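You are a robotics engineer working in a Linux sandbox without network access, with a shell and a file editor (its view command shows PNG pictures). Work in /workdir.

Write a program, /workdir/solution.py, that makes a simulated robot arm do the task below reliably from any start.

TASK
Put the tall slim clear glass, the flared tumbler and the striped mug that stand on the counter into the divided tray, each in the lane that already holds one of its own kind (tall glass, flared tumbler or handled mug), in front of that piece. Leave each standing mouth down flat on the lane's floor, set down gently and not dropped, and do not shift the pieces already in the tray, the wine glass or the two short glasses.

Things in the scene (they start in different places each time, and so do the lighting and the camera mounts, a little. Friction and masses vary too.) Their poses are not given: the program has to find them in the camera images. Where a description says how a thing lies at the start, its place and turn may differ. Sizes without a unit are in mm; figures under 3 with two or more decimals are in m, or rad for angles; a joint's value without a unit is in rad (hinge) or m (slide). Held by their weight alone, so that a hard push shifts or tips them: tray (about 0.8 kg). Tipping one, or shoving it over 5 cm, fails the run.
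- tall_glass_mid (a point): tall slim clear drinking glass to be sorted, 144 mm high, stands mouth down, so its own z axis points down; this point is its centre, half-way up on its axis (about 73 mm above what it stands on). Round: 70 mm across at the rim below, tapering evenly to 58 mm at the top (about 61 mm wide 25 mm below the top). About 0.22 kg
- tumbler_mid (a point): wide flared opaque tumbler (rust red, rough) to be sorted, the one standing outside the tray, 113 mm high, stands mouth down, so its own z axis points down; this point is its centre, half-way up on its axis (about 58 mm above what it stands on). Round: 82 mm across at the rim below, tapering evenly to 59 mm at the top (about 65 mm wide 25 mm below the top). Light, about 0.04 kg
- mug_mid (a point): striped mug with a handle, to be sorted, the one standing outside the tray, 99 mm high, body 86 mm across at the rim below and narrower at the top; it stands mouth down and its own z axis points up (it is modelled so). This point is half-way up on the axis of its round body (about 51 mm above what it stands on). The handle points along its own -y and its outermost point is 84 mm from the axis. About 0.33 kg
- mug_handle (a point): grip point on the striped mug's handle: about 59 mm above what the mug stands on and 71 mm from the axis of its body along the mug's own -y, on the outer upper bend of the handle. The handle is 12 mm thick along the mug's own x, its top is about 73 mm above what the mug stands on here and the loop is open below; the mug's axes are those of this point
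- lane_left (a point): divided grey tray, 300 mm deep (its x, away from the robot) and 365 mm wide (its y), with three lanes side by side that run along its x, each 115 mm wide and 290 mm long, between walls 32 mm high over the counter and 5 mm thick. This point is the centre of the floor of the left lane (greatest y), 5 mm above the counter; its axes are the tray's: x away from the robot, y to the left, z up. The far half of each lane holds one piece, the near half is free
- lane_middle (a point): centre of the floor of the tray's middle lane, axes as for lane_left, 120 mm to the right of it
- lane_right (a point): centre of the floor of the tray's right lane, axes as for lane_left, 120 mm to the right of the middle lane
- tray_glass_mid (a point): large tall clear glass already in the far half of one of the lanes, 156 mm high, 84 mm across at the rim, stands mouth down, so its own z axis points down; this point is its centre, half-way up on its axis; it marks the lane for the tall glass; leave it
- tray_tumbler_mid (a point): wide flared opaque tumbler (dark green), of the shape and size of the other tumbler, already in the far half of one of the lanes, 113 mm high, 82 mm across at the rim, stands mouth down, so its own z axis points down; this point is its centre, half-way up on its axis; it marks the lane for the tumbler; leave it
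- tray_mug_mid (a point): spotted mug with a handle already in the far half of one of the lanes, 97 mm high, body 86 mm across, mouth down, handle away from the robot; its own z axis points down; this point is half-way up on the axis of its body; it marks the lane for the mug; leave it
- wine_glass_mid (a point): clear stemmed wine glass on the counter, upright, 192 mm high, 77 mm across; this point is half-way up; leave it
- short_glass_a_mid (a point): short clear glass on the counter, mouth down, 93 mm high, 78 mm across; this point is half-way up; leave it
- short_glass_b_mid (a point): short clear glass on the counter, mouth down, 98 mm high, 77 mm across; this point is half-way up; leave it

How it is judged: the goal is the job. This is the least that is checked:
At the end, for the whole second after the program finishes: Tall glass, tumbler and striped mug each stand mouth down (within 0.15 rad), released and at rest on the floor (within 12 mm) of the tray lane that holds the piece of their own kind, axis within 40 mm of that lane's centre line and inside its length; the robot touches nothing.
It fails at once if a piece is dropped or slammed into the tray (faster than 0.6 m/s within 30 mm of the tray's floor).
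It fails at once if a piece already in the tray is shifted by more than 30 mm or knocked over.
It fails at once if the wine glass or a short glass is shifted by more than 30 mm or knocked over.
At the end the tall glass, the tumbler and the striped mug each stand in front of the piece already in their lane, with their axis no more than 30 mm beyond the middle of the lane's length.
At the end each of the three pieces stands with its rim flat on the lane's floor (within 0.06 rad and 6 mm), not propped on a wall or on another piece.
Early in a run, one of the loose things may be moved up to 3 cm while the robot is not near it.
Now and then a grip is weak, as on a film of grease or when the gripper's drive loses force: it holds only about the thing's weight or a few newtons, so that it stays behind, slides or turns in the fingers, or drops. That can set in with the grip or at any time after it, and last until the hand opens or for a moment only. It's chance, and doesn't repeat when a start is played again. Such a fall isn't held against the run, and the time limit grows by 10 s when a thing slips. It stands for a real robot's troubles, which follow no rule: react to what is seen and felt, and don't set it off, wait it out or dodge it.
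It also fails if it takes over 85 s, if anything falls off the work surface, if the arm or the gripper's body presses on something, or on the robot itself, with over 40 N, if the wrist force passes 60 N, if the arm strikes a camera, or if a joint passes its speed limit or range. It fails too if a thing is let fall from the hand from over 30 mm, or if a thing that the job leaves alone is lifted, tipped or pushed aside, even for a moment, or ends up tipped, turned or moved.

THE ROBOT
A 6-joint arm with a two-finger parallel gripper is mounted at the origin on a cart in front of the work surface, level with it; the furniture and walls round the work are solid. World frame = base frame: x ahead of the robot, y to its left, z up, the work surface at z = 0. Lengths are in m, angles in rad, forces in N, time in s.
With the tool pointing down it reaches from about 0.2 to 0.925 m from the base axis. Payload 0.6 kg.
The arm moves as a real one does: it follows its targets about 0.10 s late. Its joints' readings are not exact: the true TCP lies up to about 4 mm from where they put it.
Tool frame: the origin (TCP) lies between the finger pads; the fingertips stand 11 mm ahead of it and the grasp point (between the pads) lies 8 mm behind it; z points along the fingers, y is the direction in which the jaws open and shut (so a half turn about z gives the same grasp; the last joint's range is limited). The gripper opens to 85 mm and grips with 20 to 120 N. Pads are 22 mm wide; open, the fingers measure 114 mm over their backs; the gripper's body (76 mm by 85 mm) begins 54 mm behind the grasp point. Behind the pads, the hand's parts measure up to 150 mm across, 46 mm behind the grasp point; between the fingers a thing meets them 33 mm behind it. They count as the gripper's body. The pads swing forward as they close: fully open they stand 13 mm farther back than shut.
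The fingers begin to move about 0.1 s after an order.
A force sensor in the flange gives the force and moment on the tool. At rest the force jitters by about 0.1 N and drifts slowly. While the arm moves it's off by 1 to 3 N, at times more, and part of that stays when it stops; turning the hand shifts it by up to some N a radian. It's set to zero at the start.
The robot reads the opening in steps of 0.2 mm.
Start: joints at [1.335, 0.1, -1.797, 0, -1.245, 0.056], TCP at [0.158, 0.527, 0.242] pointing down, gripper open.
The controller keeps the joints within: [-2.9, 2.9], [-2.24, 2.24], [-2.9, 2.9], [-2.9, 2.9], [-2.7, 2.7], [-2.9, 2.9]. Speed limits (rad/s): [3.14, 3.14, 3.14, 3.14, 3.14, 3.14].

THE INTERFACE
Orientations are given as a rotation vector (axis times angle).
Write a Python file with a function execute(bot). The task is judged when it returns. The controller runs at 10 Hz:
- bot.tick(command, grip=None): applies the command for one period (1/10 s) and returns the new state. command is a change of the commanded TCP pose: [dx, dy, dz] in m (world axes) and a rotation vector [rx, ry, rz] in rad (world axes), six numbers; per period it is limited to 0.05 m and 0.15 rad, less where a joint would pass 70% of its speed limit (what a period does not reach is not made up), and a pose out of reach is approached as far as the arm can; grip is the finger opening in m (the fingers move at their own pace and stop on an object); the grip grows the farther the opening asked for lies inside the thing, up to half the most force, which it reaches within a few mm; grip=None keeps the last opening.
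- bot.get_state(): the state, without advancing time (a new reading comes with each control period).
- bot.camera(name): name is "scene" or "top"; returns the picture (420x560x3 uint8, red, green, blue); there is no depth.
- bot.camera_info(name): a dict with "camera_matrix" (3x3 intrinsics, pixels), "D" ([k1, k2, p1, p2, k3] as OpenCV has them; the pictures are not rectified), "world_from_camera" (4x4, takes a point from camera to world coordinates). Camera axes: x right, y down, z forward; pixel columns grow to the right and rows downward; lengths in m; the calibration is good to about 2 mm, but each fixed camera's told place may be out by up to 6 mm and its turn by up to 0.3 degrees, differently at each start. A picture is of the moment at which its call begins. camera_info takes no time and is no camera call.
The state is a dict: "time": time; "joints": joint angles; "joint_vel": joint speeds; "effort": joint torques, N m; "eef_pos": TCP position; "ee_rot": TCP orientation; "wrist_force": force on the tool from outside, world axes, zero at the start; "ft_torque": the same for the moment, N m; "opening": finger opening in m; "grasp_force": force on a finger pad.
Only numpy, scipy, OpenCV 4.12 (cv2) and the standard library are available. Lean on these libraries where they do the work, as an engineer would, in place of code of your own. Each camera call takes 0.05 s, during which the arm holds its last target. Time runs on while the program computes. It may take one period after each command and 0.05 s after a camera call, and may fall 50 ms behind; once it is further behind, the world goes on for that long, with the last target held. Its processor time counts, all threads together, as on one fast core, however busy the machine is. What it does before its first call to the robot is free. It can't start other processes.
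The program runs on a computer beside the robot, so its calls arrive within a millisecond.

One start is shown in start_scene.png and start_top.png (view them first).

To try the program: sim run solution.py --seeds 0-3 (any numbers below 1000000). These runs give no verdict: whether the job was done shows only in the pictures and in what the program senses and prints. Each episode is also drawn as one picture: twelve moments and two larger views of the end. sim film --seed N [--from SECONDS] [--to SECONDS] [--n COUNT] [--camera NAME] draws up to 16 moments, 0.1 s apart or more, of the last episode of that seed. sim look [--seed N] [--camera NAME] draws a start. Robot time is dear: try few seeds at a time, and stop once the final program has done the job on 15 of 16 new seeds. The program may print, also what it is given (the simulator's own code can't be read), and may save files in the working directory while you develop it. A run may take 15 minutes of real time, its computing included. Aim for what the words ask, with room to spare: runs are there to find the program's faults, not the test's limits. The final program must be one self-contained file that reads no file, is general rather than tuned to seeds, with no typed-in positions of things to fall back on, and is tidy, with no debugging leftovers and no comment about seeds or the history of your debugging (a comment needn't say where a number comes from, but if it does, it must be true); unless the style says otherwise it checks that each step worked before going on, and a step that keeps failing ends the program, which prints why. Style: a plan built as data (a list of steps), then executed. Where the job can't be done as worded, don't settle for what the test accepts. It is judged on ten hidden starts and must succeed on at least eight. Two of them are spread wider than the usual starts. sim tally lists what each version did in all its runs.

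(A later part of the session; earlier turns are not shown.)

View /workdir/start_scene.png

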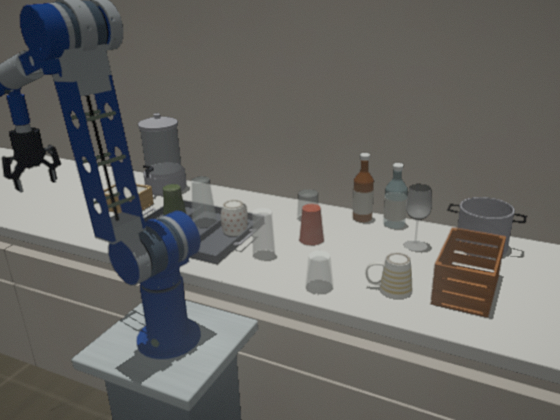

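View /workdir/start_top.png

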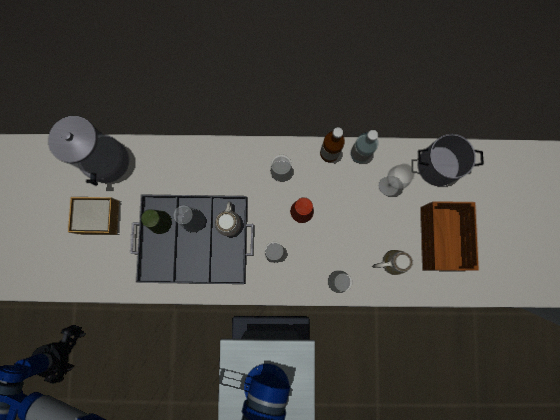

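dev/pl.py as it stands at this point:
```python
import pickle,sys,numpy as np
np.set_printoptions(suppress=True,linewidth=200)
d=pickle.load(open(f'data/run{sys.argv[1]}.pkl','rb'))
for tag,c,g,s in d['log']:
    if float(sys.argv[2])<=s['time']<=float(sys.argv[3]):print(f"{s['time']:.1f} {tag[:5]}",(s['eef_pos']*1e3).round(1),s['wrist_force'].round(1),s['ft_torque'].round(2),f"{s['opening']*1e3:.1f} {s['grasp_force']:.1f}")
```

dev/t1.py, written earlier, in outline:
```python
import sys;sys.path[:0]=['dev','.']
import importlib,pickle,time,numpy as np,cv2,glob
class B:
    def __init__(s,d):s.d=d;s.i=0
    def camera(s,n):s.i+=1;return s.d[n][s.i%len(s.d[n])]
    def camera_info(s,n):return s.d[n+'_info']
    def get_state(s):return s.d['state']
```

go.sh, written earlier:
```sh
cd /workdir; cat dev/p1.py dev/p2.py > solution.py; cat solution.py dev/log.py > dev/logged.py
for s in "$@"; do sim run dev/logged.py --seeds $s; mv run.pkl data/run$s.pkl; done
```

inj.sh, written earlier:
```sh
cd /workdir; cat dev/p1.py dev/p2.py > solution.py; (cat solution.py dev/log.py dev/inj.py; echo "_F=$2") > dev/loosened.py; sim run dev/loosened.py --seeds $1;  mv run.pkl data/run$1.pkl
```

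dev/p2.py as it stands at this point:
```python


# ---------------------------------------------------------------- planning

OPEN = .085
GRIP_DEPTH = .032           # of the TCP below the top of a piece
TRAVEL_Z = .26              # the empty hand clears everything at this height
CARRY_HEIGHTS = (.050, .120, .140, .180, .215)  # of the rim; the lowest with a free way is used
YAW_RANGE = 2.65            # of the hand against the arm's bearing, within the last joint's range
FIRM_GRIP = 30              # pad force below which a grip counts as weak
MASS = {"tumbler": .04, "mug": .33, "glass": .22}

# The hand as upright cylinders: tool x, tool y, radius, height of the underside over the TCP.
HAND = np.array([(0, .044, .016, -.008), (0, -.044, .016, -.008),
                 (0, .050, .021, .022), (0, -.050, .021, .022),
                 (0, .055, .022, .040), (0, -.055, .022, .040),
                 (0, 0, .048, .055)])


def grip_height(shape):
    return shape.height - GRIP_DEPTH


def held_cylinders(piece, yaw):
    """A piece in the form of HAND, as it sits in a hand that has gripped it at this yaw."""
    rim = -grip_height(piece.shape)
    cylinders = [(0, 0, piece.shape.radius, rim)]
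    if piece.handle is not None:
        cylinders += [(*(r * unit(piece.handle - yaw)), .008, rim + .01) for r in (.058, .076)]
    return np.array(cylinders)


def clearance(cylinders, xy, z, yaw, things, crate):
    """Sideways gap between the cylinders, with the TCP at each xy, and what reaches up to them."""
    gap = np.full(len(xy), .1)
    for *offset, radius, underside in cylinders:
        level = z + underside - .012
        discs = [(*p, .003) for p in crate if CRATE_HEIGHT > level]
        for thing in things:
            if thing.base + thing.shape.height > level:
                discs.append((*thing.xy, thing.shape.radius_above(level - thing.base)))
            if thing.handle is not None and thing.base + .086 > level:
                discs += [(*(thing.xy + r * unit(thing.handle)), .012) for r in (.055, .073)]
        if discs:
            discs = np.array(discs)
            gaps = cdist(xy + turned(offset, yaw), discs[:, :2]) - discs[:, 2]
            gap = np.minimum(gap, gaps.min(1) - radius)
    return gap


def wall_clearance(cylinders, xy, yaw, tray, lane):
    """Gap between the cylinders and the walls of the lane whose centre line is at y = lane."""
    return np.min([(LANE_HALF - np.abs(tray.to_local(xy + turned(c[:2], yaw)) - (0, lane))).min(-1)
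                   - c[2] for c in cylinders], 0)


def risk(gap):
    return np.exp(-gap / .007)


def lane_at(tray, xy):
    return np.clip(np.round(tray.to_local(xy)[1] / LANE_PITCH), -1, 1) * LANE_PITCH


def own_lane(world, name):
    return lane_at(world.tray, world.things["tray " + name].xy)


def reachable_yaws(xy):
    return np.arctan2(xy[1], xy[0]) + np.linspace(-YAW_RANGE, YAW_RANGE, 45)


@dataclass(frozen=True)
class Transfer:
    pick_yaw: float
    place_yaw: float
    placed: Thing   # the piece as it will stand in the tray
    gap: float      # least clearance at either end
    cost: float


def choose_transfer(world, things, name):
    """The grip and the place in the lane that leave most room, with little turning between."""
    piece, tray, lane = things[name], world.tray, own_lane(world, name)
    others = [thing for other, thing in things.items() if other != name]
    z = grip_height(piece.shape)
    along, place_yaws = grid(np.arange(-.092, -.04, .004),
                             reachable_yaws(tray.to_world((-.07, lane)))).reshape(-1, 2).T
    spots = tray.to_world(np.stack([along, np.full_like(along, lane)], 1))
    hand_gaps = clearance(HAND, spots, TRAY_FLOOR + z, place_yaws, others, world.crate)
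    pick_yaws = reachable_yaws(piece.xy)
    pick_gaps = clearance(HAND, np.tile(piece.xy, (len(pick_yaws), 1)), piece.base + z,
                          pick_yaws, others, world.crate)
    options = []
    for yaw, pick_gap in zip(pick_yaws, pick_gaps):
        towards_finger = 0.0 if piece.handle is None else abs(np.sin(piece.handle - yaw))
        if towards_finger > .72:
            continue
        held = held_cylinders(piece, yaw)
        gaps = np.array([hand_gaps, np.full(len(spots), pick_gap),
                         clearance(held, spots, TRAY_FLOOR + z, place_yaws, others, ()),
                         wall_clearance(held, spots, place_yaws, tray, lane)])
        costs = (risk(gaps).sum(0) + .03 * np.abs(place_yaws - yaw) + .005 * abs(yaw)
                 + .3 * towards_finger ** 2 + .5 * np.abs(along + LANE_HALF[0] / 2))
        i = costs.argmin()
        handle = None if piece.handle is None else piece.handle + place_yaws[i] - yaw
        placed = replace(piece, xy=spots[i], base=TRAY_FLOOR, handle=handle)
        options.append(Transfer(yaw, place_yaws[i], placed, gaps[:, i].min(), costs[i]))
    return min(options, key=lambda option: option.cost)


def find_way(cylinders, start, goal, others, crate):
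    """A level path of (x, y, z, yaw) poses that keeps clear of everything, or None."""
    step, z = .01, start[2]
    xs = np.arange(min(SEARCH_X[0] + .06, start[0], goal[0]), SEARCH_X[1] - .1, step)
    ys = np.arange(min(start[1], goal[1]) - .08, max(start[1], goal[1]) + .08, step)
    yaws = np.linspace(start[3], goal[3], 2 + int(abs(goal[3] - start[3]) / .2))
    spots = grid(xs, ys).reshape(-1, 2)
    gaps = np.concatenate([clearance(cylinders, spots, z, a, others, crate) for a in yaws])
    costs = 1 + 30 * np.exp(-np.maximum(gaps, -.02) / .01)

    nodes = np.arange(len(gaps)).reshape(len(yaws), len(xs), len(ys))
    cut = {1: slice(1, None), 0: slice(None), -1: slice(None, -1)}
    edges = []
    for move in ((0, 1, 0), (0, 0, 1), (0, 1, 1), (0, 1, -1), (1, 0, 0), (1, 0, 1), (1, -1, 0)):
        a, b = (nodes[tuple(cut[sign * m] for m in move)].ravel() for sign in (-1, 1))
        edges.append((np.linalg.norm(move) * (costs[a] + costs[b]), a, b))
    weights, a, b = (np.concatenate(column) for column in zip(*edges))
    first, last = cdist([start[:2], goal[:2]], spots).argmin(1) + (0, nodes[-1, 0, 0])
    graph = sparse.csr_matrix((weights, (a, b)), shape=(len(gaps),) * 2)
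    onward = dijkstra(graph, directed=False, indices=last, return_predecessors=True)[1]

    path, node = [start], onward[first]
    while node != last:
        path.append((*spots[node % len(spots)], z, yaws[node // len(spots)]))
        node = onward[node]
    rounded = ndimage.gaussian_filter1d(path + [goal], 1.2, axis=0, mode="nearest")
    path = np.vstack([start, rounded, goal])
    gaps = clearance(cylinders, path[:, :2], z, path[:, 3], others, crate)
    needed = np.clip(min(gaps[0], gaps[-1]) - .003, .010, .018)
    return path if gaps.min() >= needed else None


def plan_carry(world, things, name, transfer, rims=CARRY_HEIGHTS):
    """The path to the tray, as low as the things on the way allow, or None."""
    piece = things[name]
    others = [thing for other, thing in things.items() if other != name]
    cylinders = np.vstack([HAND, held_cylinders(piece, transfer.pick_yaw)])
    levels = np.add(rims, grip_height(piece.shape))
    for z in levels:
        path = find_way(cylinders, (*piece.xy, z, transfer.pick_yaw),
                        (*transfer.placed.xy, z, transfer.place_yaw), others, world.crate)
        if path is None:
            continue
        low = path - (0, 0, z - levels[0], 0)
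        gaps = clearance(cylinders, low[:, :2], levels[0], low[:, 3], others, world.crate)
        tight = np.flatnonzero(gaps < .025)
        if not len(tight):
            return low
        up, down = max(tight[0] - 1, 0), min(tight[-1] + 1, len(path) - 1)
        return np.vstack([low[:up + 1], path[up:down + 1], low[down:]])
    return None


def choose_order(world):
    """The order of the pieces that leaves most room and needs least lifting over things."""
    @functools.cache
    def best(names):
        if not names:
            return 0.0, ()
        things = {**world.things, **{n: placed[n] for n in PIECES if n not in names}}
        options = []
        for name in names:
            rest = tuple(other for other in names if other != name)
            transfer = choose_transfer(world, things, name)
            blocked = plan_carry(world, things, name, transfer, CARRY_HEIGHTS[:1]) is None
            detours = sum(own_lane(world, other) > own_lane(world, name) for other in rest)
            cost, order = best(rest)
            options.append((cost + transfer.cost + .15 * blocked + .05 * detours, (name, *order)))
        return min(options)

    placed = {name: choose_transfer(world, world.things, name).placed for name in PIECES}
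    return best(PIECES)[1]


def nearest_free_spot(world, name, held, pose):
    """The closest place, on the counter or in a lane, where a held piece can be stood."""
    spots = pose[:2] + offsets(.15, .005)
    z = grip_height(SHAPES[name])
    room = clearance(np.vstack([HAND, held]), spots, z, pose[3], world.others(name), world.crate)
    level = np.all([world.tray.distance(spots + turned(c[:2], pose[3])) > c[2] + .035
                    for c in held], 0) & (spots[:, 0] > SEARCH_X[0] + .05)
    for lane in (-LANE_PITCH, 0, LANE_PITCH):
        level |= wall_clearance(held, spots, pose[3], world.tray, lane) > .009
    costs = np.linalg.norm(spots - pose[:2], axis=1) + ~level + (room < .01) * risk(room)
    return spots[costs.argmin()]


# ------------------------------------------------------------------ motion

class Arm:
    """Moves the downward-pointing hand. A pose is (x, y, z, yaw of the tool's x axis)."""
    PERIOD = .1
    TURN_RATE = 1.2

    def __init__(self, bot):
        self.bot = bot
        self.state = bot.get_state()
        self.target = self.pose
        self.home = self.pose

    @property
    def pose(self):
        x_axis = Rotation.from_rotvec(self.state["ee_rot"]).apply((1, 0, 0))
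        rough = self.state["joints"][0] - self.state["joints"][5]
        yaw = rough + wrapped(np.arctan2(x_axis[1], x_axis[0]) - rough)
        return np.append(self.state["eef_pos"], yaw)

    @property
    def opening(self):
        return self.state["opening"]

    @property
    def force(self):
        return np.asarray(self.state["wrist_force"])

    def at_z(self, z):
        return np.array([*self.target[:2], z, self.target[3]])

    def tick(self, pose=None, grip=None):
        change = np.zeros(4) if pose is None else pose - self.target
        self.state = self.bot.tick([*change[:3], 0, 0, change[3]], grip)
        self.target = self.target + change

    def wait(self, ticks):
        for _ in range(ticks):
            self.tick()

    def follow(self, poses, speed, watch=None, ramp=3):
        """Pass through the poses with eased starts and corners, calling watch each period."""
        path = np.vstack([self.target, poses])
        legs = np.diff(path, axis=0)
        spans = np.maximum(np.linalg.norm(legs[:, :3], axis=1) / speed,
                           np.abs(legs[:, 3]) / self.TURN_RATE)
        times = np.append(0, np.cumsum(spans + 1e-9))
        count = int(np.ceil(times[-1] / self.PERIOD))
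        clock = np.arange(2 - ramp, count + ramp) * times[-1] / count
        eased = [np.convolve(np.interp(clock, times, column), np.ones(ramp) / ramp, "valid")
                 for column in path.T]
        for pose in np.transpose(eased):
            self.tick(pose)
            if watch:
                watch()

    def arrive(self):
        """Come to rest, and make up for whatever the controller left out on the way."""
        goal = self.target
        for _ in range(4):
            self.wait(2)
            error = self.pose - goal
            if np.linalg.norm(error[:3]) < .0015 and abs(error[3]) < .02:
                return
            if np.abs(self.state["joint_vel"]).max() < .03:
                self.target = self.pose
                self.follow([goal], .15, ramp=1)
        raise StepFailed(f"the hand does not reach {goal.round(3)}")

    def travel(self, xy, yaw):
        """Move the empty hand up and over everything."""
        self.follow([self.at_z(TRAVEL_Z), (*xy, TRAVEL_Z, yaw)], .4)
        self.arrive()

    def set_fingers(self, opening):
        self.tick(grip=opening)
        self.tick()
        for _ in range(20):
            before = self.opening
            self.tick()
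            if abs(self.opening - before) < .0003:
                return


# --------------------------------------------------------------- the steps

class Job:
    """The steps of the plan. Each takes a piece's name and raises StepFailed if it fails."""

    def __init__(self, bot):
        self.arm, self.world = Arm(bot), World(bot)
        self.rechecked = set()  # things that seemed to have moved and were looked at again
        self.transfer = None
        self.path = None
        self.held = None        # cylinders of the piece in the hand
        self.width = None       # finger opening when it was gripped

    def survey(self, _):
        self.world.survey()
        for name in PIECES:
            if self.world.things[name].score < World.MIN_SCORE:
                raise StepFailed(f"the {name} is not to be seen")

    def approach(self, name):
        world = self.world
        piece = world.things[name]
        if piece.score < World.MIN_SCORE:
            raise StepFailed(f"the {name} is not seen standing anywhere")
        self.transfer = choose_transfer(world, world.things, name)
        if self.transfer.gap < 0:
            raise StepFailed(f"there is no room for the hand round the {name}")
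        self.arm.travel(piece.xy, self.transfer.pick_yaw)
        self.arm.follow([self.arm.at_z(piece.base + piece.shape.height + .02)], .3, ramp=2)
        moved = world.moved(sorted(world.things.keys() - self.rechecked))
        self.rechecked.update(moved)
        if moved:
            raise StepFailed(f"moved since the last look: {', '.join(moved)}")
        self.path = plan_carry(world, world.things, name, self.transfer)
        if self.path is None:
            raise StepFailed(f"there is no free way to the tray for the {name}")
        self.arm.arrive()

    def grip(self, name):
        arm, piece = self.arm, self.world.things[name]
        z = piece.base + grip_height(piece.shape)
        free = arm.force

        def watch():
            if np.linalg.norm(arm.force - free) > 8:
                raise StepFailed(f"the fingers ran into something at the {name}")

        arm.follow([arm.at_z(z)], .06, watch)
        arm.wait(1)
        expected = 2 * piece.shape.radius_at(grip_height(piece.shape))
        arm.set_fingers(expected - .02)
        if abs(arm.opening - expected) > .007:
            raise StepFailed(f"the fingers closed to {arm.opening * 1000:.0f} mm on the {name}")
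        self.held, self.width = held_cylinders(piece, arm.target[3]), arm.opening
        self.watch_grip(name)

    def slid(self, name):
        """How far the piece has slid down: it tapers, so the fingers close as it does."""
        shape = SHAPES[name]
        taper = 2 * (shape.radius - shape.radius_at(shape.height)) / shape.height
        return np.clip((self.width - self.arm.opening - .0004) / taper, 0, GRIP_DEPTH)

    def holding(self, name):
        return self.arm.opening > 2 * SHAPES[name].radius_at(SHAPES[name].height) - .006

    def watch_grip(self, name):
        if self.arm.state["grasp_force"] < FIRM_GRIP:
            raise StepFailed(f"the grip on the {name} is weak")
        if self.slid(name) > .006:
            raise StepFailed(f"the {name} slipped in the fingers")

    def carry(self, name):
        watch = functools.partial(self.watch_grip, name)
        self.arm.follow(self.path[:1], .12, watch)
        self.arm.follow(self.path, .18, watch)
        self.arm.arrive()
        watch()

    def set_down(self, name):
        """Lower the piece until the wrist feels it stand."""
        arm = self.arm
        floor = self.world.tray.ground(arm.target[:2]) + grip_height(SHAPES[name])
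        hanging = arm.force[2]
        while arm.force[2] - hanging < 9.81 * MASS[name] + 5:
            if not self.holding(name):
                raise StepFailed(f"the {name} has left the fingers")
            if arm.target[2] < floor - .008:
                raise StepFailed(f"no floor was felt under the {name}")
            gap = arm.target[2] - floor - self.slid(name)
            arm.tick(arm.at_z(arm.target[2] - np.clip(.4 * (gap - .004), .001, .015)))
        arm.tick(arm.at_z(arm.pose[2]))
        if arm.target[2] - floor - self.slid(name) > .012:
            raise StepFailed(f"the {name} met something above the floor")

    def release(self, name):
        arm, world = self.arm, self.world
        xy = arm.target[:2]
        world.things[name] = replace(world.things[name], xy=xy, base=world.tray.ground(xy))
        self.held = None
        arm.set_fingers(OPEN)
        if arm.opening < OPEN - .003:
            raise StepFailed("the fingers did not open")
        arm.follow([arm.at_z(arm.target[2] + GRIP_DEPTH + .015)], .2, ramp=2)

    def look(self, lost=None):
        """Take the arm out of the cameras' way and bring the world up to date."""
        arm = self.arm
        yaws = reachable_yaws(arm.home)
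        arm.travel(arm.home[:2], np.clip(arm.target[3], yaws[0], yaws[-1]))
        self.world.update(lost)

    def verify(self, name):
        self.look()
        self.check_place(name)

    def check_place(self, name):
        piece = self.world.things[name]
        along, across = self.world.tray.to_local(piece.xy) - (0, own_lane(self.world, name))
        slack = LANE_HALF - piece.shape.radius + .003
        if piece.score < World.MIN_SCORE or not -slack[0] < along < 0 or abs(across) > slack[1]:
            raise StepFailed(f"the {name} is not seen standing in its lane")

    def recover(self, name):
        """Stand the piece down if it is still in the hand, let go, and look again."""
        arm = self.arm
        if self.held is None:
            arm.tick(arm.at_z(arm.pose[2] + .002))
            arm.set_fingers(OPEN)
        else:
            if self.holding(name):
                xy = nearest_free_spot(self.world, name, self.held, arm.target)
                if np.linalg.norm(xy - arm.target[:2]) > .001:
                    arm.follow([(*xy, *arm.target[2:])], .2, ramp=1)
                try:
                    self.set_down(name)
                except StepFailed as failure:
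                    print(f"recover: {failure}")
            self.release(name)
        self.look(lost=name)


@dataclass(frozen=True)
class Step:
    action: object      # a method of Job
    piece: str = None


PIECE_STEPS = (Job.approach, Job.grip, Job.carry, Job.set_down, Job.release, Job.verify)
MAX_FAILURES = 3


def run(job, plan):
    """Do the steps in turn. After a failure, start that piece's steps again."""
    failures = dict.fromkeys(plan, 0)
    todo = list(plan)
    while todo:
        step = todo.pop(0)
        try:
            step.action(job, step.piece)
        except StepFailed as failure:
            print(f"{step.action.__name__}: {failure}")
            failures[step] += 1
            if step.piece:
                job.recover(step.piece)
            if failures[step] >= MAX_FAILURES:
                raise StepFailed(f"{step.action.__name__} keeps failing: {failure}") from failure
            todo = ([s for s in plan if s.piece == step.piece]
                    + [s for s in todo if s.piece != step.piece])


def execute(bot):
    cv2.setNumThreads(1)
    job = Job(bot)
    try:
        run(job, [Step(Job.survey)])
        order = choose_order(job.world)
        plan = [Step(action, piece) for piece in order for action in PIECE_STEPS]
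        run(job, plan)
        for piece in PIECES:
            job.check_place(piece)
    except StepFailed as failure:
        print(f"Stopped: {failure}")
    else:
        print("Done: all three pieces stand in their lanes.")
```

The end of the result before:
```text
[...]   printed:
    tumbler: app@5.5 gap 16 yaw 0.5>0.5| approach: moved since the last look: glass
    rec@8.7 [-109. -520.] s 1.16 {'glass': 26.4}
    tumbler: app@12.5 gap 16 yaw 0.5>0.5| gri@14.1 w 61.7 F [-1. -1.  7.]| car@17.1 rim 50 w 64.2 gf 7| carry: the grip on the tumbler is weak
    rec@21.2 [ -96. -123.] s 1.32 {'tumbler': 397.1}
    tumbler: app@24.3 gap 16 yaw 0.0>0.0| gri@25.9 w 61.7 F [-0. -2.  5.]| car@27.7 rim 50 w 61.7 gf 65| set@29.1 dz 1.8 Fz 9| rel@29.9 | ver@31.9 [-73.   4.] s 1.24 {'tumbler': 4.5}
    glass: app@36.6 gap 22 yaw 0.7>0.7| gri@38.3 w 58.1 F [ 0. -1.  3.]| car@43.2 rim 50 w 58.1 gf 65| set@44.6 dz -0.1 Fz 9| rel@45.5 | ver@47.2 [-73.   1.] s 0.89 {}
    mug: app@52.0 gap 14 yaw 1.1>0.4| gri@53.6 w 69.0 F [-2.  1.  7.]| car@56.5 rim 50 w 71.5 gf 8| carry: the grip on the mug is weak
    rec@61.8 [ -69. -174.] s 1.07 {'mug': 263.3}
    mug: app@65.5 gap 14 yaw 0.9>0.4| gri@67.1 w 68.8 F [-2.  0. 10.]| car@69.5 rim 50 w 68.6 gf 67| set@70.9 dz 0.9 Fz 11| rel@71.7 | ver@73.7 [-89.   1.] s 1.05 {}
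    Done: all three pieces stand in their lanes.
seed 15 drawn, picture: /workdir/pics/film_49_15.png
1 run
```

```bash
cd /workdir; python3 dev/pl.py 4 9.1 10.8; echo; python3 dev/pl.py 4 32.9 35.2;echo; python3 dev/pl.py 15 56.3 58.9
```

```text
9.2 carry [489.8  72.2 162.9] [ 0.2  3.  -2.2] [ 0.09 -0.02 -0.02] 57.5 64.4
9.3 carry [489.8  89.8 162.9] [ 1.2  2.8 -1.9] [ 0.08 -0.02 -0.03] 57.5 64.4
9.4 carry [490.  107.5 163.2] [1.  3.4 0.4] [ 0.1  -0.02 -0.03] 60.1 0.0
9.5 recov [490.3 119.2 163.7] [-0.3  4.6  0.5] [ 0.19  0.07 -0.02] 60.1 0.0
9.6 recov [490.4 111.7 163.2] [0.2 3.8 0.7] [ 0.14 -0.01 -0.03] 60.1 0.0
9.7 recov [490.7 100.9 160.3] [0.4 2.1 1.5] [ 0.02  0.01 -0.03] 60.1 0.0
9.8 recov [495.4  99.9 155.7] [-6.1  5.1 53. ] [2.44 1.33 0.21] 60.2 25.8
9.9 recov [500.7 101.6 156.3] [-2.   5.5 31.5] [1.69 0.53 0.1 ] 60.2 15.4
10.0 recov [492.4  98.8 156.9] [-0.   2.8  0.4] [ 0.07  0.03 -0.02] 60.1 0.0
10.1 recov [490.5  98.1 156.1] [ 0.7  3.4 -0. ] [ 0.11 -0.02 -0.04] 72.8 0.0
10.2 recov [490.1  98.  156.1] [0.6 3.5 0.3] [ 0.1  -0.   -0.03] 84.6 0.0
10.3 recov [490.   97.9 156. ] [0.3 3.4 0.4] [ 0.09 -0.01 -0.03] 85.0 0.0
10.4 recov [489.9  97.9 155.9] [0.7 3.2 0.2] [ 0.09 -0.01 -0.04] 85.0 0.0
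10.5 recov [489.3  97.8 156.7] [ 0.6  2.9 -0.3] [ 0.09 -0.01 -0.02] 85.0 0.0
10.6 recov [488.9  97.9 164.6] [ 0.3  3.1 -1.2] [ 0.09 -0.01 -0.03] 85.0 0.0
10.7 recov [489.7  98.3 180.4] [ 0.2  2.7 -0.4] [ 0.11 -0.02 -0.02] 85.0 0.0
10.8 recov [490.7  98.6 196. ] [ 1.1  2.9 -0. ] [ 0.09 -0.04 -0.02] 85.0 0.0

32.9 carry [ 479.3 -314.4  116.7] [ 1.1  2.9 -3.4] [ 0.1  -0.05 -0.04] 68.8 68.4
33.0 carry [ 479.4 -296.5  116.7] [ 2.   3.3 -3.1] [ 0.11 -0.07 -0.05] 68.8 68.4
33.1 carry [ 479.4 -278.7  116.7] [ 1.4  3.6 -2.5] [ 0.12 -0.05 -0.04] 71.3 11.1
33.2 recov [ 479.9 -264.5  114.4] [ 2.1  6.  -1.5] [ 0.32 -0.03 -0.05] 71.3 11.0
33.3 recov [ 481.  -262.2  102.6] [ 3.   3.7 -1.9] [ 0.12 -0.09 -0.05] 71.3 10.9
33.4 recov [ 480.  -261.8   89. ] [ 1.8  4.  -4.3] [ 0.15 -0.03 -0.04] 71.3 10.8
33.5 recov [ 479.5 -261.7   80.6] [ 1.  4. -3.] [ 0.11 -0.02 -0.05] 71.3 10.8
33.6 recov [ 479.8 -262.    76.5] [ 1.8  3.5 -3.3] [ 0.1  -0.08 -0.04] 71.3 10.8
33.7 recov [ 480.2 -262.1   74.4] [ 2.2  3.2 -2.5] [ 0.1  -0.05 -0.04] 71.3 10.8
33.8 recov [ 480.2 -262.1   73.1] [ 2.2  4.  -2.2] [ 0.11 -0.06 -0.04] 71.3 10.9
33.9 recov [ 480.2 -262.2   72.1] [ 2.3  4.1 -2.6] [ 0.12 -0.05 -0.05] 71.3 10.9
34.0 recov [ 480.2 -262.1   71.1] [ 2.1  4.2 -2.5] [ 0.12 -0.05 -0.05] 71.3 10.9
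34.1 recov [ 480.2 -262.1   70. ] [ 2.2  4.  -3.3] [ 0.12 -0.06 -0.05] 71.3 10.9
34.2 recov [ 480.1 -262.1   68.9] [ 2.   3.8 -2.6] [ 0.12 -0.05 -0.05] 71.3 10.9
34.3 recov [ 480.1 -262.1   67.8] [ 1.8  3.7 -2.7] [ 0.12 -0.05 -0.04] 71.3 10.9
34.4 recov [ 480.2 -262.1   66.9] [ 2.   3.8 -2.1] [ 0.1  -0.08 -0.05] 71.3 11.0
34.5 recov [ 480.4 -262.4   66.5] [0.3 3.9 4. ] [ 0.21  0.15 -0.05] 71.3 12.0
34.6 recov [ 480.4 -262.4   66.3] [-1.9  5.  10.4] [ 0.41  0.51 -0.06] 71.5 12.8
34.7 recov [ 480.4 -262.4   66.3] [-2.6  5.4 12.2] [ 0.48  0.64 -0.05] 71.5 13.1
34.8 recov [ 480.4 -262.4   66.4] [-0.9  4.5  6.1] [ 0.27  0.34 -0.05] 71.5 12.3
34.9 recov [ 480.5 -262.4   66.2] [1.7 3.8 0. ] [ 0.11 -0.06 -0.04] 83.5 0.0
35.0 recov [ 480.5 -262.4   66.2] [ 2.1  3.8 -0.2] [ 0.12 -0.06 -0.05] 85.0 0.0
35.1 recov [ 480.4 -262.3   66.1] [2.1 4.  0.1] [ 0.11 -0.05 -0.04] 85.0 0.0
35.2 recov [ 479.5 -261.9   66.6] [ 1.8  3.6 -0.2] [ 0.12 -0.06 -0.05] 85.0 0.0

56.4 carry [459.3  38.1 117.1] [-0.1 -0.3 -2.5] [0.04 0.   0.01] 69.0 67.7
56.5 carry [459.4  55.8 117.1] [-0.2 -0.9 -3.2] [0.01 0.01 0.01] 71.5 8.0
56.6 recov [459.5  66.8 117.2] [-0.5  3.1 -2.7] [ 0.39 -0.01  0.01] 71.5 8.0
56.7 recov [460.2  54.9 117. ] [-0.   1.4 -2.6] [ 0.08 -0.02  0.  ] 71.5 8.0
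56.8 recov [460.2  36.5 116.8] [ 0.4  0.9 -2.9] [-0.03  0.02 -0.  ] 71.5 7.9
56.9 recov [460.1  18.3 116.7] [ 0.1 -0.  -3.1] [ 0.03 -0.01  0.  ] 71.5 7.9
57.0 recov [460.2   0.5 116.8] [ 0.3  0.  -2.8] [-0.02  0.02 -0.01] 71.5 7.9
57.1 recov [459.8 -17.1 116.7] [-0.5  0.1 -3. ] [ 0.01 -0.02  0.  ] 71.5 7.9
57.2 recov [460.4 -31.3 114.6] [ 0.1 -2.1 -0.9] [-0.19  0.04 -0.01] 71.5 7.9
57.3 recov [461.5 -33.9 102.4] [-0.8 -0.  -1.7] [ 0.   -0.05  0.02] 71.5 7.8
57.4 recov [459.6 -33.7  88.9] [-0.1  0.  -3. ] [0.03 0.03 0.02] 71.5 7.8
57.5 recov [459.1 -33.4  80.9] [-0.2  0.9 -3.5] [-0.02  0.03 -0.01] 71.5 7.8
57.6 recov [459.8 -33.1  77. ] [ 0.2 -0.3 -2.7] [ 0.07 -0.01 -0.  ] 71.5 7.8
57.7 recov [460.2 -33.   74.8] [ 0.1 -0.6 -2.5] [ 0.03  0.02 -0.  ] 71.5 7.8
57.8 recov [460.3 -33.   73.4] [-0.4 -0.3 -2.5] [ 0.06 -0.01  0.01] 71.5 7.8
57.9 recov [460.3 -33.   72.4] [ 0.1 -0.1 -2.5] [ 0.02  0.02 -0.  ] 71.5 7.8
58.0 recov [460.3 -33.   71.4] [-0.1 -0.4 -2.7] [0.05 0.01 0.  ] 71.5 7.8
58.1 recov [460.3 -33.   70.3] [ 0.1 -0.  -2.4] [ 0.04  0.01 -0.01] 71.5 7.8
58.2 recov [460.2 -33.   69.2] [ 0.3 -0.2 -2.3] [ 0.03  0.02 -0.01] 71.5 7.8
58.3 recov [460.2 -32.9  68.2] [-0.3 -0.5 -3. ] [0.04 0.01 0.  ] 71.5 7.8
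58.4 recov [460.2 -33.   67.2] [-0.4 -0.9 -3.1] [ 0.02 -0.    0.01] 71.5 7.8
58.5 recov [460.3 -33.   66.6] [-2.  -0.9  6. ] [-0.05  0.43  0.04] 71.5 8.8
58.6 recov [460.3 -33.   66.5] [-3.4 -1.   8.3] [-0.03  0.68  0.05] 71.5 9.1
58.7 recov [460.3 -33.   66.6] [-2.5 -1.   6.2] [-0.06  0.5   0.04] 71.5 8.8
58.8 recov [460.6 -32.9  66.5] [-0.1 -0.2  0.7] [0.02 0.01 0.01] 83.7 0.0
58.9 recov [460.6 -32.9  66.4] [ 0.  -0.   0.3] [ 0.02  0.02 -0.  ] 85.0 0.0
```

```bash
cd /workdir; python3 - <<'E'
def R(a,b):
    global s
    assert a in s,a
    s=s.replace(a,b)
def B(a,b,c):
    global s
    i=s.index(a);j=s.index(b,i);s=s[:i]+c+s[j:]
s=open('dev/p2.py').read()
B('    def holding(','    def watch_grip','''    def holding(self, name):
        """Whether the pads still touch the piece. One reading without force is not enough."""
        narrowest = 2 * SHAPES[name].radius_at(SHAPES[name].height) - .006
        for _ in range(3):
            if self.arm.state["grasp_force"] > .05 and self.arm.opening > narrowest:
                return True
            self.arm.tick()
        return False

''')
R('def set_down(self, name):','def set_down(self, name, speed=.07):')
R('''            arm.tick(arm.at_z(arm.target[2] - np.clip(.4 * (gap - .004), .001, .015)))
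''','''            step = np.clip(.4 * (gap - .004), .001, speed * arm.PERIOD)
            arm.tick(arm.at_z(arm.target[2] - step))
''')
R('''                if np.linalg.norm(xy - arm.target[:2]) > .001:
''','''                lifted = arm.pose[2] - grip_height(SHAPES[name]) > TRAY_WALL + .01
                if lifted and np.linalg.norm(xy - arm.target[:2]) > .001:
''')
R('                    self.set_down(name)\n','                    self.set_down(name, speed=.05)\n')
open('dev/p2.py','w').write(s)
E
bash dev/inj.sh 4 "{'glass':21}"; bash dev/go.sh 20 29 100 101 102 | grep -v -e '^1 run' -e printed; python3 dev/end.py 4 20 29 100 101 102
```

View /workdir/m.png

```text
seed 4: ran (19.24 s, 3.94 s of it while the program computed)
  peaks (forces smoothed over 0.04 s; joint_speed as a share of its limit): {'wrist_N': 19.96, 'joint_speed': 0.31}
  printed:
    glass: app@5.9 gap 22 yaw -0.0>-0.0| gri@7.6 w 57.5 F [1. 4. 3.]| car@9.9 rim 50 w 59.9 gf 0| carry: the grip on the glass is weak
    recover: the glass met something above the floor
    rec@13.1 [-59. 265.] s 0.41 {'glass': 660.8}
    glass: app@13.1 gap 22 yaw -0.0>-0.0| approach: the glass is not seen standing anywhere
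    rec@14.5 [-60. 264.] s 0.41 {}
    glass: app@14.5 gap 22 yaw -0.0>-0.0| approach: the glass is not seen standing anywhere
    rec@15.9 [-60. 264.] s 0.41 {}
    glass: app@15.9 gap 22 yaw -0.0>-0.0| approach: the glass is not seen standing anywhere
    rec@17.4 [-80. 240.] s 0.40 {'glass': 30.4}
    Stopped: approach keeps failing: the glass is not seen standing anywhere
seed 4 drawn, picture: /workdir/pics/film_50_4.png
1 run
seed 20: ran (55.21 s, 3.71 s of it while the program computed)
  peaks (forces smoothed over 0.04 s; joint_speed as a share of its limit): {'wrist_N': 13.52, 'joint_speed': 0.49}
    mug: app@6.1 gap 14 yaw -0.1>-0.4| approach: moved since the last look: tumbler
    rec@9.8 [  97. -533.] s 0.74 {'tumbler': 20.4}
    mug: app@14.2 gap 14 yaw -0.1>-0.4| gri@15.8 w 68.4 F [ 2. -1.  7.]| car@20.4 rim 50 w 68.4 gf 67| set@21.9 dz 2.1 Fz 8| rel@22.7 | ver@24.8 [-55.   8.] s 0.88 {'mug': 9.3}
    glass: app@29.6 gap 22 yaw 0.7>0.7| gri@31.2 w 58.1 F [1. 1. 2.]| car@36.0 rim 50 w 58.1 gf 65| set@37.6 dz -0.3 Fz 8| rel@38.5 | ver@40.5 [-75.  -0.] s 1.00 {'glass': 2.5}
    tumbler: app@44.7 gap 16 yaw 0.5>0.8| gri@46.3 w 61.2 F [1. 1. 6.]| car@49.1 rim 50 w 61.2 gf 64| set@50.6 dz 1.2 Fz 9| rel@51.4 | ver@53.6 [-74.  -2.] s 1.16 {'tumbler': 2.5}
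    Done: all three pieces stand in their lanes.
seed 20 drawn, picture: /workdir/pics/film_51_20.png
seed 29: ran (54.59 s, 3.59 s of it while the program computed)
  peaks (forces smoothed over 0.04 s; joint_speed as a share of its limit): {'wrist_N': 24.21, 'joint_speed': 0.38}
    glass: app@5.3 gap 22 yaw -0.0>-0.1| approach: moved since the last look: tumbler
    rec@8.3 [ -52. -210.] s 1.04 {'tumbler': 28.2}
    glass: app@12.0 gap 22 yaw -0.0>-0.1| gri@13.6 w 58.6 F [-1. -6.  4.]| car@15.9 rim 50 w 58.6 gf 64| set@17.5 dz 1.3 Fz 9| rel@18.4 | ver@20.3 [-74.   1.] s 1.13 {'glass': 2.2}
    tumbler: app@25.1 gap 16 yaw -0.4>-0.4| gri@26.7 w 62.4 F [-1. -5.  3.]| car@32.9 rim 50 w 62.4 gf 65| set@34.6 dz -0.7 Fz 9| rel@35.4 | ver@37.0 [-88.   5.] s 1.22 {'tumbler': 6.5}
    mug: app@41.5 gap 14 yaw -0.7>-0.7| gri@43.1 w 68.1 F [-8. -7. 16.]| car@49.1 rim 50 w 67.9 gf 66| set@50.4 dz 3.9 Fz 9| rel@51.2 | ver@53.0 [-51.   4.] s 0.95 {'mug': 3.6}
    Done: all three pieces stand in their lanes.
seed 29 drawn, picture: /workdir/pics/film_52_29.png
seed 100: ran (66.41 s, 4.21 s of it while the program computed)
  peaks (forces smoothed over 0.04 s; joint_speed as a share of its limit): {'wrist_N': 14.14, 'joint_speed': 0.46}
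    tumbler: app@6.2 gap 16 yaw 0.4>0.4| approach: moved since the last look: mug
    rec@9.9 [ 116. -538.] s 1.05 {'mug': 20.6}
    tumbler: app@14.3 gap 16 yaw 0.4>0.4| gri@15.9 w 61.7 F [-1.  1.  3.]| car@21.5 rim 50 w 61.7 gf 65| set@23.0 dz 1.6 Fz 7| rel@23.8 | ver@25.9 [-77.   2.] s 1.22 {'tumbler': 4.9}
    glass: app@30.0 gap 22 yaw 0.7>0.7| gri@31.7 w 58.2 F [-1.  0.  4.]| car@32.0 rim 20 w 59.0 gf 13| carry: the grip on the glass is weak
    recover: no floor was felt under the glass
    rec@37.3 [ -54. -280.] s 0.86 {}
    glass: app@41.6 gap 22 yaw 0.7>0.7| gri@43.3 w 58.2 F [-1.  0.  4.]| car@46.0 rim 50 w 58.2 gf 66| set@47.5 dz 0.4 Fz 7| rel@48.4 | ver@50.3 [-72.   1.] s 0.87 {}
    mug: app@55.1 gap 15 yaw 1.6>2.5| gri@56.7 w 69.0 F [-2.  3.  8.]| car@60.3 rim 50 w 68.8 gf 66| set@61.8 dz 0.9 Fz 7| rel@62.6 | ver@64.8 [-83.   2.] s 0.91 {'mug': 2.1}
    Done: all three pieces stand in their lanes.
seed 100 drawn, picture: /workdir/pics/film_53_100.png
seed 101: ran (65.02 s, 4.42 s of it while the program computed)
  peaks (forces smoothed over 0.04 s; joint_speed as a share of its limit): {'wrist_N': 12.18, 'joint_speed': 0.53}
    mug: app@6.3 gap 14 yaw 1.1>0.4| approach: moved since the last look: glass
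    rec@10.1 [  17. -553.] s 0.97 {'glass': 29.0}
    mug: app@14.6 gap 14 yaw 1.2>0.6| gri@16.2 w 68.6 F [-1.  1.  8.]| car@16.3 rim 3 w 70.4 gf 17| carry: the grip on the mug is weak
    recover: no floor was felt under the mug
    rec@21.5 [  18. -554.] s 0.96 {}
    mug: app@26.1 gap 14 yaw 1.1>0.4| gri@27.7 w 68.6 F [-2.  1.  5.]| car@32.5 rim 50 w 68.6 gf 67| set@34.1 dz 1.6 Fz 10| rel@34.9 | ver@36.8 [-91.   2.] s 1.07 {'mug': 3.8}
    tumbler: app@40.6 gap 16 yaw -0.7>-0.7| gri@42.2 w 61.2 F [ 1. -2.  5.]| car@45.1 rim 50 w 61.2 gf 64| set@46.6 dz 1.6 Fz 8| rel@47.4 | ver@49.5 [-71.   4.] s 1.30 {'tumbler': 4.0}
    glass: app@53.6 gap 22 yaw 0.7>0.7| gri@55.3 w 57.9 F [1. 1. 2.]| car@58.5 rim 50 w 57.9 gf 65| set@60.1 dz 1.3 Fz 9| rel@61.0 | ver@63.3 [-73.   0.] s 1.02 {}
    Done: all three pieces stand in their lanes.
seed 101 drawn, picture: /workdir/pics/film_54_101.png
seed 102: ran (53.46 s, 3.76 s of it while the program computed)
  peaks (forces smoothed over 0.04 s; joint_speed as a share of its limit): {'wrist_N': 19.98, 'joint_speed': 0.39}
    mug: app@5.5 gap 14 yaw 1.4>0.4| approach: moved since the last look: glass
    rec@8.6 [ -63. -490.] s 0.88 {'glass': 21.5}
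    mug: app@12.4 gap 14 yaw 1.4>0.4| gri@14.0 w 68.6 F [-5.  2. 13.]| car@18.2 rim 50 w 68.6 gf 66| set@19.7 dz 2.3 Fz 7| rel@20.5 | ver@22.3 [-89.   2.] s 0.89 {'mug': 5.7}
    glass: app@26.9 gap 22 yaw -0.7>-0.7| gri@28.6 w 57.9 F [1. 0. 3.]| car@32.8 rim 50 w 57.9 gf 65| set@34.4 dz -0.3 Fz 10| rel@35.3 | ver@36.9 [-72.   5.] s 0.81 {'glass': 4.5}
    tumbler: app@41.7 gap 16 yaw -0.9>-1.0| gri@43.3 w 62.2 F [-0.  2.  5.]| car@47.6 rim 50 w 62.2 gf 65| set@49.1 dz 0.4 Fz 9| rel@49.9 | ver@51.8 [-73.   4.] s 1.22 {'tumbler': 4.5}
    Done: all three pieces stand in their lanes.
seed 102 drawn, picture: /workdir/pics/film_55_102.png
4 tray 0.0 {}
20 tray 0.5 tumbler [-2.5 -2. ] tool [-3.2 -0.5] mug [-2.5  8. ] tool [-5.4 -6.4] glass [-3.  0.] tool [-2.3 -2. ] {}
29 tray 0.0 tumbler [-3.5  4.5] tool [-5.  -2.8] mug [0.5 3. ] tool [-1.5 -2.6] glass [-2.5  1. ] tool [-2.6 -0.8] {}
100 tray 0.5 tumbler [-5.  1.] tool [-4.1 -3. ] mug [1. 2.] tool [0.5 2.2] glass [-0.5  1.5] tool [ 0.6 -1.4] {}
101 tray 0.0 tumbler [0.  3.5] tool [-2.3 -2.6] mug [-4.   0.5] tool [-3.4 -2.2] glass [-1.5 -0.5] tool [-1.4 -0.6] {}
102 tray 1.0 tumbler [-0.5  5. ] tool [-4.4 -2.5] mug [-4.5  2.5] tool [-3.3 -4. ] glass [0.5 4.5] tool [-2.7 -3.6] {}
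[ 1.22663977  2.6490146  -0.41062973] 1.8479425666239944
```

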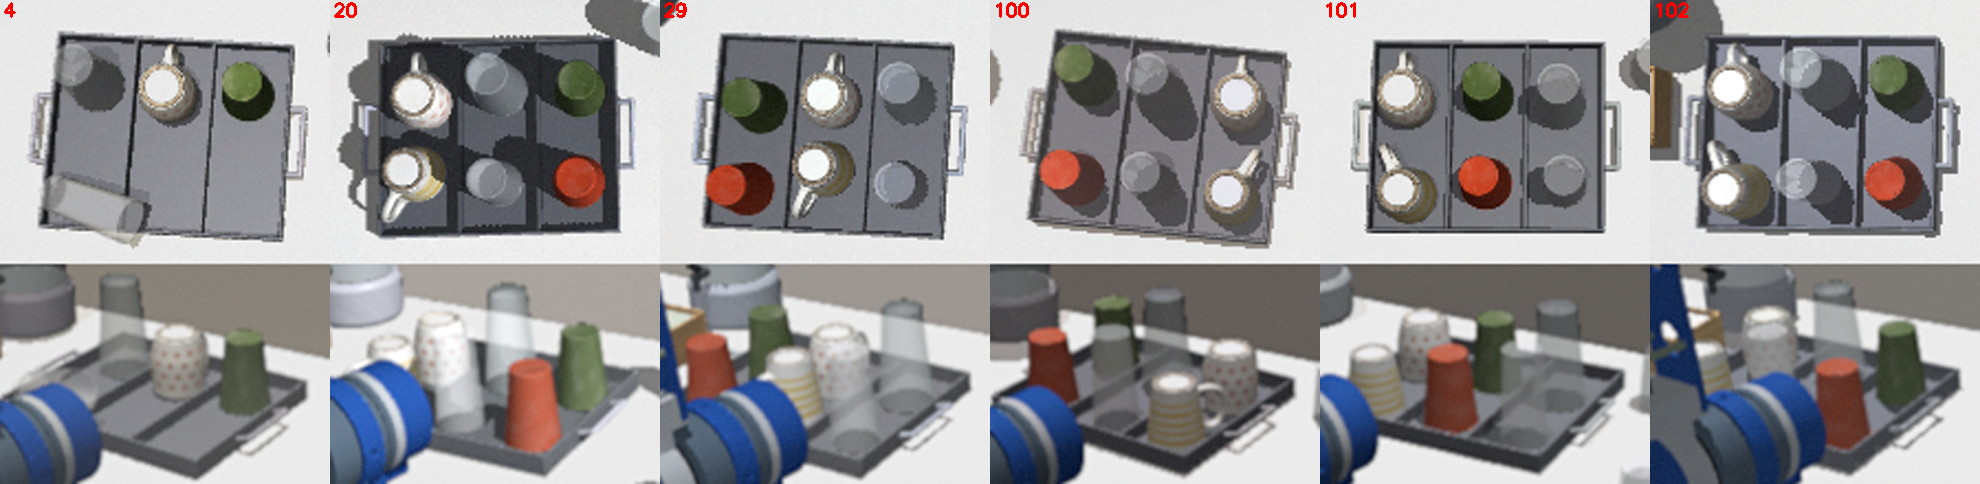

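```bash
cd /workdir; python3 dev/pl.py 100 31.6 34.0; echo; python3 dev/pl.py 101 16.1 17.9;echo; python3 dev/pl.py 20 21.5 22.6; echo; python3 dev/pl.py 29 42.3 43.5; echo;  python3 dev/pl.py 4 9.7 11
```

```bash
cd /workdir; cat > dev/t4.py <<'E'
import sys;sys.argv=['','solution'];sys.path[:0]=['dev']
from t1 import *
o=[];A=[]
for s in range(40):
    w=S.World(B(pickle.load(open(f'data/{s}.pkl','rb'))));w.top.capture();P=S.BASE_PLATE
    w.top.align(S.chopped(zip(P,P[1:])))
    r=list(w.top.shift*3.4)
    for ln,ax in((P[0:2],1),(P[1:3],0),(P[2:4],1),(((.42,-.53,0),(.58,-.53,0)),1),(((.51,.53,0),(.61,.53,0)),1),(((.265,.2,0),(.265,.5,0)),0),(((.265,-.2,0),(.265,-.5,0)),0),(((.865,0,0),(.865,.4,0)),0)):
        mv=np.zeros((61,2));mv[:,ax]=np.linspace(-.009,.009,61);r.append(mv[w.top.match(S.chopped([ln]),mv).argmax(),ax]*1e3)
    o.append(r)
    if s in(2,7,13,14,16,20,28,29):print(s,np.round(r,1))
print(np.median(o,0).round(1),np.mean(o,0).round(1),np.std(o,0).round(1),sep='\n')
E
python3 dev/t4.py
```

```text
31.7 grip  [519.4 -73.3 112.3] [-0.7  0.4  3.6] [ 0.09  0.07 -0.01] 58.2 65.1
31.8 carry [519.2 -73.3 112.4] [ 0.   0.2 -1.2] [-0.02 -0.1  -0.01] 58.2 64.6
31.9 carry [517.3 -73.1 114.2] [ 0.2  0.4 -2.1] [-0.09 -0.15  0.02] 58.2 57.9
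32.0 carry [517.5 -73.2 121.4] [-0.9 -0.4 -0.3] [ 0.    0.03 -0.  ] 59.0 13.1
32.1 recov [518.7 -73.2 129.5] [-1.6  0.4  1.2] [ 0.06  0.08 -0.01] 58.6 7.3
32.2 recov [519.8 -73.2 128.2] [-2.1  1.1  1.8] [ 0.18  0.21 -0.01] 58.4 14.6
32.3 recov [519.3 -73.  123.6] [-1.9  1.9  4.9] [0.34 0.27 0.  ] 58.4 23.7
32.4 recov [518.9 -73.  120.1] [-2.   1.3  2.7] [ 0.19  0.17 -0.01] 59.0 14.4
32.5 recov [518.7 -73.  118. ] [-1.8  0.7  2.8] [ 0.19  0.16 -0.01] 59.1 14.2
32.6 recov [518.6 -73.  116.8] [-1.5  1.5  3.5] [ 0.18  0.17 -0.  ] 59.3 14.2
32.7 recov [518.7 -73.  115.9] [-1.8  1.5  3.4] [ 0.19  0.18 -0.01] 59.3 14.1
32.8 recov [518.6 -73.  114.8] [-2.1  2.   3.3] [ 0.18  0.17 -0.01] 59.5 14.1
32.9 recov [518.6 -73.  113.8] [-1.8  1.4  3.4] [ 0.19  0.17 -0.01] 59.5 14.1
33.0 recov [518.6 -73.  112.8] [-2.6  1.3  3.6] [ 0.18  0.18 -0.01] 59.7 14.1
33.1 recov [518.6 -73.  111.7] [-2.3  1.7  3.2] [ 0.19  0.18 -0.  ] 59.7 14.1
33.2 recov [518.6 -72.9 110.7] [-2.1  1.5  2.8] [ 0.2   0.18 -0.01] 59.9 14.1
33.3 recov [518.6 -72.9 109.7] [-2.3  1.   2.8] [ 0.2   0.19 -0.01] 59.9 14.1
33.4 recov [518.6 -72.9 108.7] [-1.9  1.7  3.2] [ 0.2   0.19 -0.01] 60.1 14.1
33.5 recov [518.6 -72.9 107.7] [-2.4  1.6  3.6] [ 0.2   0.19 -0.02] 60.1 14.1
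33.6 recov [518.6 -72.9 106.7] [-1.9  1.8  3.5] [ 0.2   0.18 -0.01] 60.2 14.1
33.7 recov [518.6 -72.9 105.7] [-2.   1.7  3.4] [ 0.2   0.2  -0.01] 60.2 14.1
33.8 recov [518.6 -72.9 104.7] [-1.8  1.7  3.4] [ 0.21  0.19 -0.01] 60.2 14.1
33.9 recov [518.6 -72.9 103.7] [-1.9  1.5  2.9] [ 0.21  0.2  -0.01] 60.4 14.1
34.0 recov [518.5 -72.9 102.9] [-1.9  1.5  2.9] [ 0.22  0.19 -0.02] 60.4 14.1

16.1 grip  [ 607.3 -305.6   68.8] [-1.9  1.1  4.7] [ 0.21  0.63 -0.03] 68.6 67.1
16.2 grip  [ 607.4 -305.6   68.8] [-1.1  0.9  7.5] [0.16 0.14 0.06] 68.6 67.5
16.3 carry [ 607.5 -305.7   68.9] [-0.4  0.4  1. ] [0.01 0.01 0.04] 70.4 17.3
16.4 recov [ 607.2 -305.5   69.7] [0.5 0.1 0.6] [-0.01 -0.1   0.02] 70.8 5.7
16.5 recov [ 607.1 -305.5   69.8] [0.6 0.4 1.5] [ 0.01 -0.06  0.04] 70.8 6.9
16.6 recov [ 607.2 -305.5   69.8] [-0.7  0.8  2.4] [0.11 0.17 0.03] 70.6 8.4
16.7 recov [ 607.4 -305.6   69. ] [-0.7  0.9  3.1] [0.13 0.17 0.02] 70.6 10.7
16.8 recov [ 607.4 -305.6   67.9] [-0.6  1.4  4. ] [0.16 0.23 0.04] 70.8 13.4
16.9 recov [ 607.4 -305.6   66.4] [-1.   0.5  2.6] [0.04 0.07 0.04] 71.3 8.8
17.0 recov [ 607.4 -305.6   65.1] [-0.4  0.7  3.1] [ 0.01 -0.    0.04] 71.5 8.6
17.1 recov [ 607.4 -305.6   64.1] [-0.7  0.6  3.6] [ 0.02 -0.03  0.04] 71.7 8.7
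17.2 recov [ 607.4 -305.5   63.1] [-0.3  1.2  3.6] [ 0.06 -0.05  0.05] 71.9 8.7
17.3 recov [ 607.4 -305.4   62. ] [0.3 1.6 3. ] [ 0.16 -0.14  0.08] 72.3 8.6
17.4 recov [ 607.4 -305.4   61. ] [0.4 1.4 3.1] [ 0.16 -0.19  0.07] 72.4 8.4
17.5 recov [ 607.4 -305.4   60. ] [0.5 1.5 3. ] [ 0.15 -0.19  0.06] 72.6 8.4
17.6 recov [ 607.4 -305.4   59.1] [0.7 1.4 2.9] [ 0.13 -0.23  0.07] 72.8 8.3
17.7 recov [ 606.6 -305.1   58.1] [-0.3  0.3  0.4] [-0.   -0.    0.02] 84.3 0.0
17.8 recov [ 606.5 -305.    58. ] [0.  0.2 0.4] [ 0.01 -0.01  0.01] 85.0 0.0

21.5 set_d [483.3 293.6  76.4] [ 3.8 -2.5 -2.7] [-0.05 -0.05  0.09] 68.4 67.3
21.6 set_d [483.2 293.5  75.4] [ 4.3 -2.7 -2.4] [-0.05 -0.05  0.09] 68.4 67.3
21.7 set_d [483.2 293.5  74.3] [ 3.  -2.3 -0.9] [0.   0.13 0.1 ] 68.4 67.5
21.8 set_d [483.2 293.6  74.1] [ 0.7 -1.6  6.7] [-0.08  0.68  0.02] 68.4 68.4
21.9 set_d [483.2 293.7  74.1] [ 0.4 -2.   7.9] [-0.2   0.77  0.01] 68.4 68.6
22.0 relea [483.1 293.6  74.2] [ 3.1 -2.8  0.7] [-0.17  0.15  0.06] 68.4 67.6
22.1 relea [483.2 293.7  74.2] [ 4.1 -2.9  0.6] [-0.05 -0.02  0.11] 80.8 0.0
22.2 relea [483.1 293.6  74.2] [ 4.1 -2.4  0.6] [-0.03 -0.03  0.11] 85.0 0.0
22.3 relea [483.1 293.6  74.3] [ 4.  -2.6  0.2] [-0.02 -0.04  0.1 ] 85.0 0.0
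22.4 relea [482.7 293.3  75.6] [ 4.3 -3.  -0.4] [-0.03 -0.04  0.11] 85.0 0.0
22.5 relea [482.2 293.   83.8] [ 4.1 -2.7 -0.2] [-0.03 -0.04  0.1 ] 85.0 0.0

42.4 grip  [ 488.5 -429.2   77.9] [-1.5 -6.8  0.5] [ 0.05 -0.02 -0.11] 85.0 0.0
42.5 grip  [ 488.4 -429.2   72.5] [-1.9 -6.  -0.1] [ 0.05 -0.01 -0.12] 85.0 0.0
42.6 grip  [ 488.3 -429.1   68.6] [-2.  -6.2 -0.5] [ 0.05 -0.01 -0.11] 85.0 0.0
42.7 grip  [ 488.3 -429.1   67. ] [-2.4 -6.2  0.4] [ 0.05 -0.02 -0.11] 85.0 0.0
42.8 grip  [ 488.4 -429.2   66.9] [-2.4 -5.8  1.2] [ 0.05 -0.03 -0.12] 85.0 0.0
42.9 grip  [ 487.5 -432.2   68.8] [ -9.9 -10.3  19.8] [-1.39  1.96 -0.26] 72.8 9.9
43.0 grip  [ 487.8 -433.    70.8] [-8.2 -6.3 15.1] [-0.76  1.75 -0.29] 68.1 67.1
43.1 grip  [ 487.8 -433.    70.8] [-7.8 -6.6 15.7] [-0.72  1.74 -0.29] 68.1 67.2
43.2 carry [ 487.7 -433.    70.8] [-6.5 -8.6  8.4] [-1.    1.38 -0.22] 68.1 65.8
43.3 carry [ 487.6 -431.5   71.5] [-1.7 -6.8 -3.9] [-0.04 -0.03 -0.11] 67.9 67.0
43.4 carry [ 486.2 -428.7   75.4] [-2.  -5.5 -4.7] [ 0.07  0.02 -0.11] 67.9 70.5
43.5 carry [ 486.5 -428.3   85.2] [-2.3 -6.3 -5.1] [ 0.06 -0.01 -0.12] 67.9 70.6

9.8 carry [489.8 160.3 162.9] [ 0.6  2.9 -1.8] [ 0.08 -0.02 -0.02] 57.3 64.2
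9.9 carry [490.1 178.1 163.3] [0.1 2.  0.7] [ 0.08 -0.02 -0.02] 59.9 0.1
10.0 recov [490.3 192.6 162.7] [0.6 3.9 0.1] [ 0.25 -0.   -0.01] 59.9 0.2
10.1 recov [490.9 195.5 158.6] [0.5 4.9 1.2] [ 0.4  -0.04 -0.02] 59.9 0.7
10.2 recov [490.6 195.3 153.3] [0.3 4.9 3.3] [ 0.43 -0.01 -0.02] 59.9 1.6
10.3 recov [492.1 196.2 150.1] [-1.   9.5 16.6] [1.27 0.22 0.01] 59.9 8.7
10.4 recov [493.3 197.  149.5] [-0.2  8.4 13.5] [ 0.96  0.19 -0.01] 60.1 11.1
10.5 recov [490.7 195.4 150.4] [0.7 4.7 1.1] [ 0.42 -0.07 -0.03] 60.1 8.1
10.6 recov [489.8 194.1 149.8] [ 1.1  3.9 -0.7] [ 0.17 -0.02 -0.03] 72.8 0.2
10.7 recov [489.7 193.8 149.7] [ 1.   4.4 -0.4] [ 0.2  -0.03 -0.02] 84.6 0.3
10.8 recov [489.6 193.7 149.7] [ 0.8  4.2 -0.3] [ 0.18 -0.02 -0.02] 85.0 0.2
10.9 recov [489.7 193.7 149.8] [ 0.8  4.2 -0.3] [ 0.17 -0.02 -0.02] 85.0 0.2
11.0 recov [489.3 193.6 151.2] [ 1.3  3.9 -1.1] [ 0.17 -0.05 -0.03] 85.0 0.2
```

```text
2 [-3.1 -4.1 -1.2  0.3  1.5 -3.   0.6  1.8  1.2 -1.2]
7 [-0.  -2.7 -2.7  0.   0.6  0.   1.2 -0.6  1.8 -3.6]
13 [-2.4 -4.1 -0.6  0.   1.5 -1.2  0.9  1.8  0.6 -2.1]
14 [-4.8  3.4 -3.   0.3  0.9  0.   2.7  0.6  3.  -2.7]
16 [ 5.4  3.1 -1.2  0.3  1.2 -1.2  0.9  0.6  1.8 -2.7]
20 [ 8.2  4.1 -0.3  0.3  0.3 -0.6  3.   1.5  3.  -1.5]
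28 [-5.8  0.7 -2.7  0.   0.6  0.3  2.4 -0.9  2.1 -3.6]
29 [ 1.   2.7 -0.9  0.   2.4  5.1  1.5 -1.5  3.  -8.7]
[-2.2  0.8 -1.2  0.   1.2 -0.9  0.7  1.3  0.9 -3.2]
[-1.3  0.3 -1.3  0.1  1.2 -0.8  0.2  1.   0.9 -3.4]
[4.5 3.8 0.8 0.1 0.6 1.7 2.2 1.3 1.3 2.1]
```

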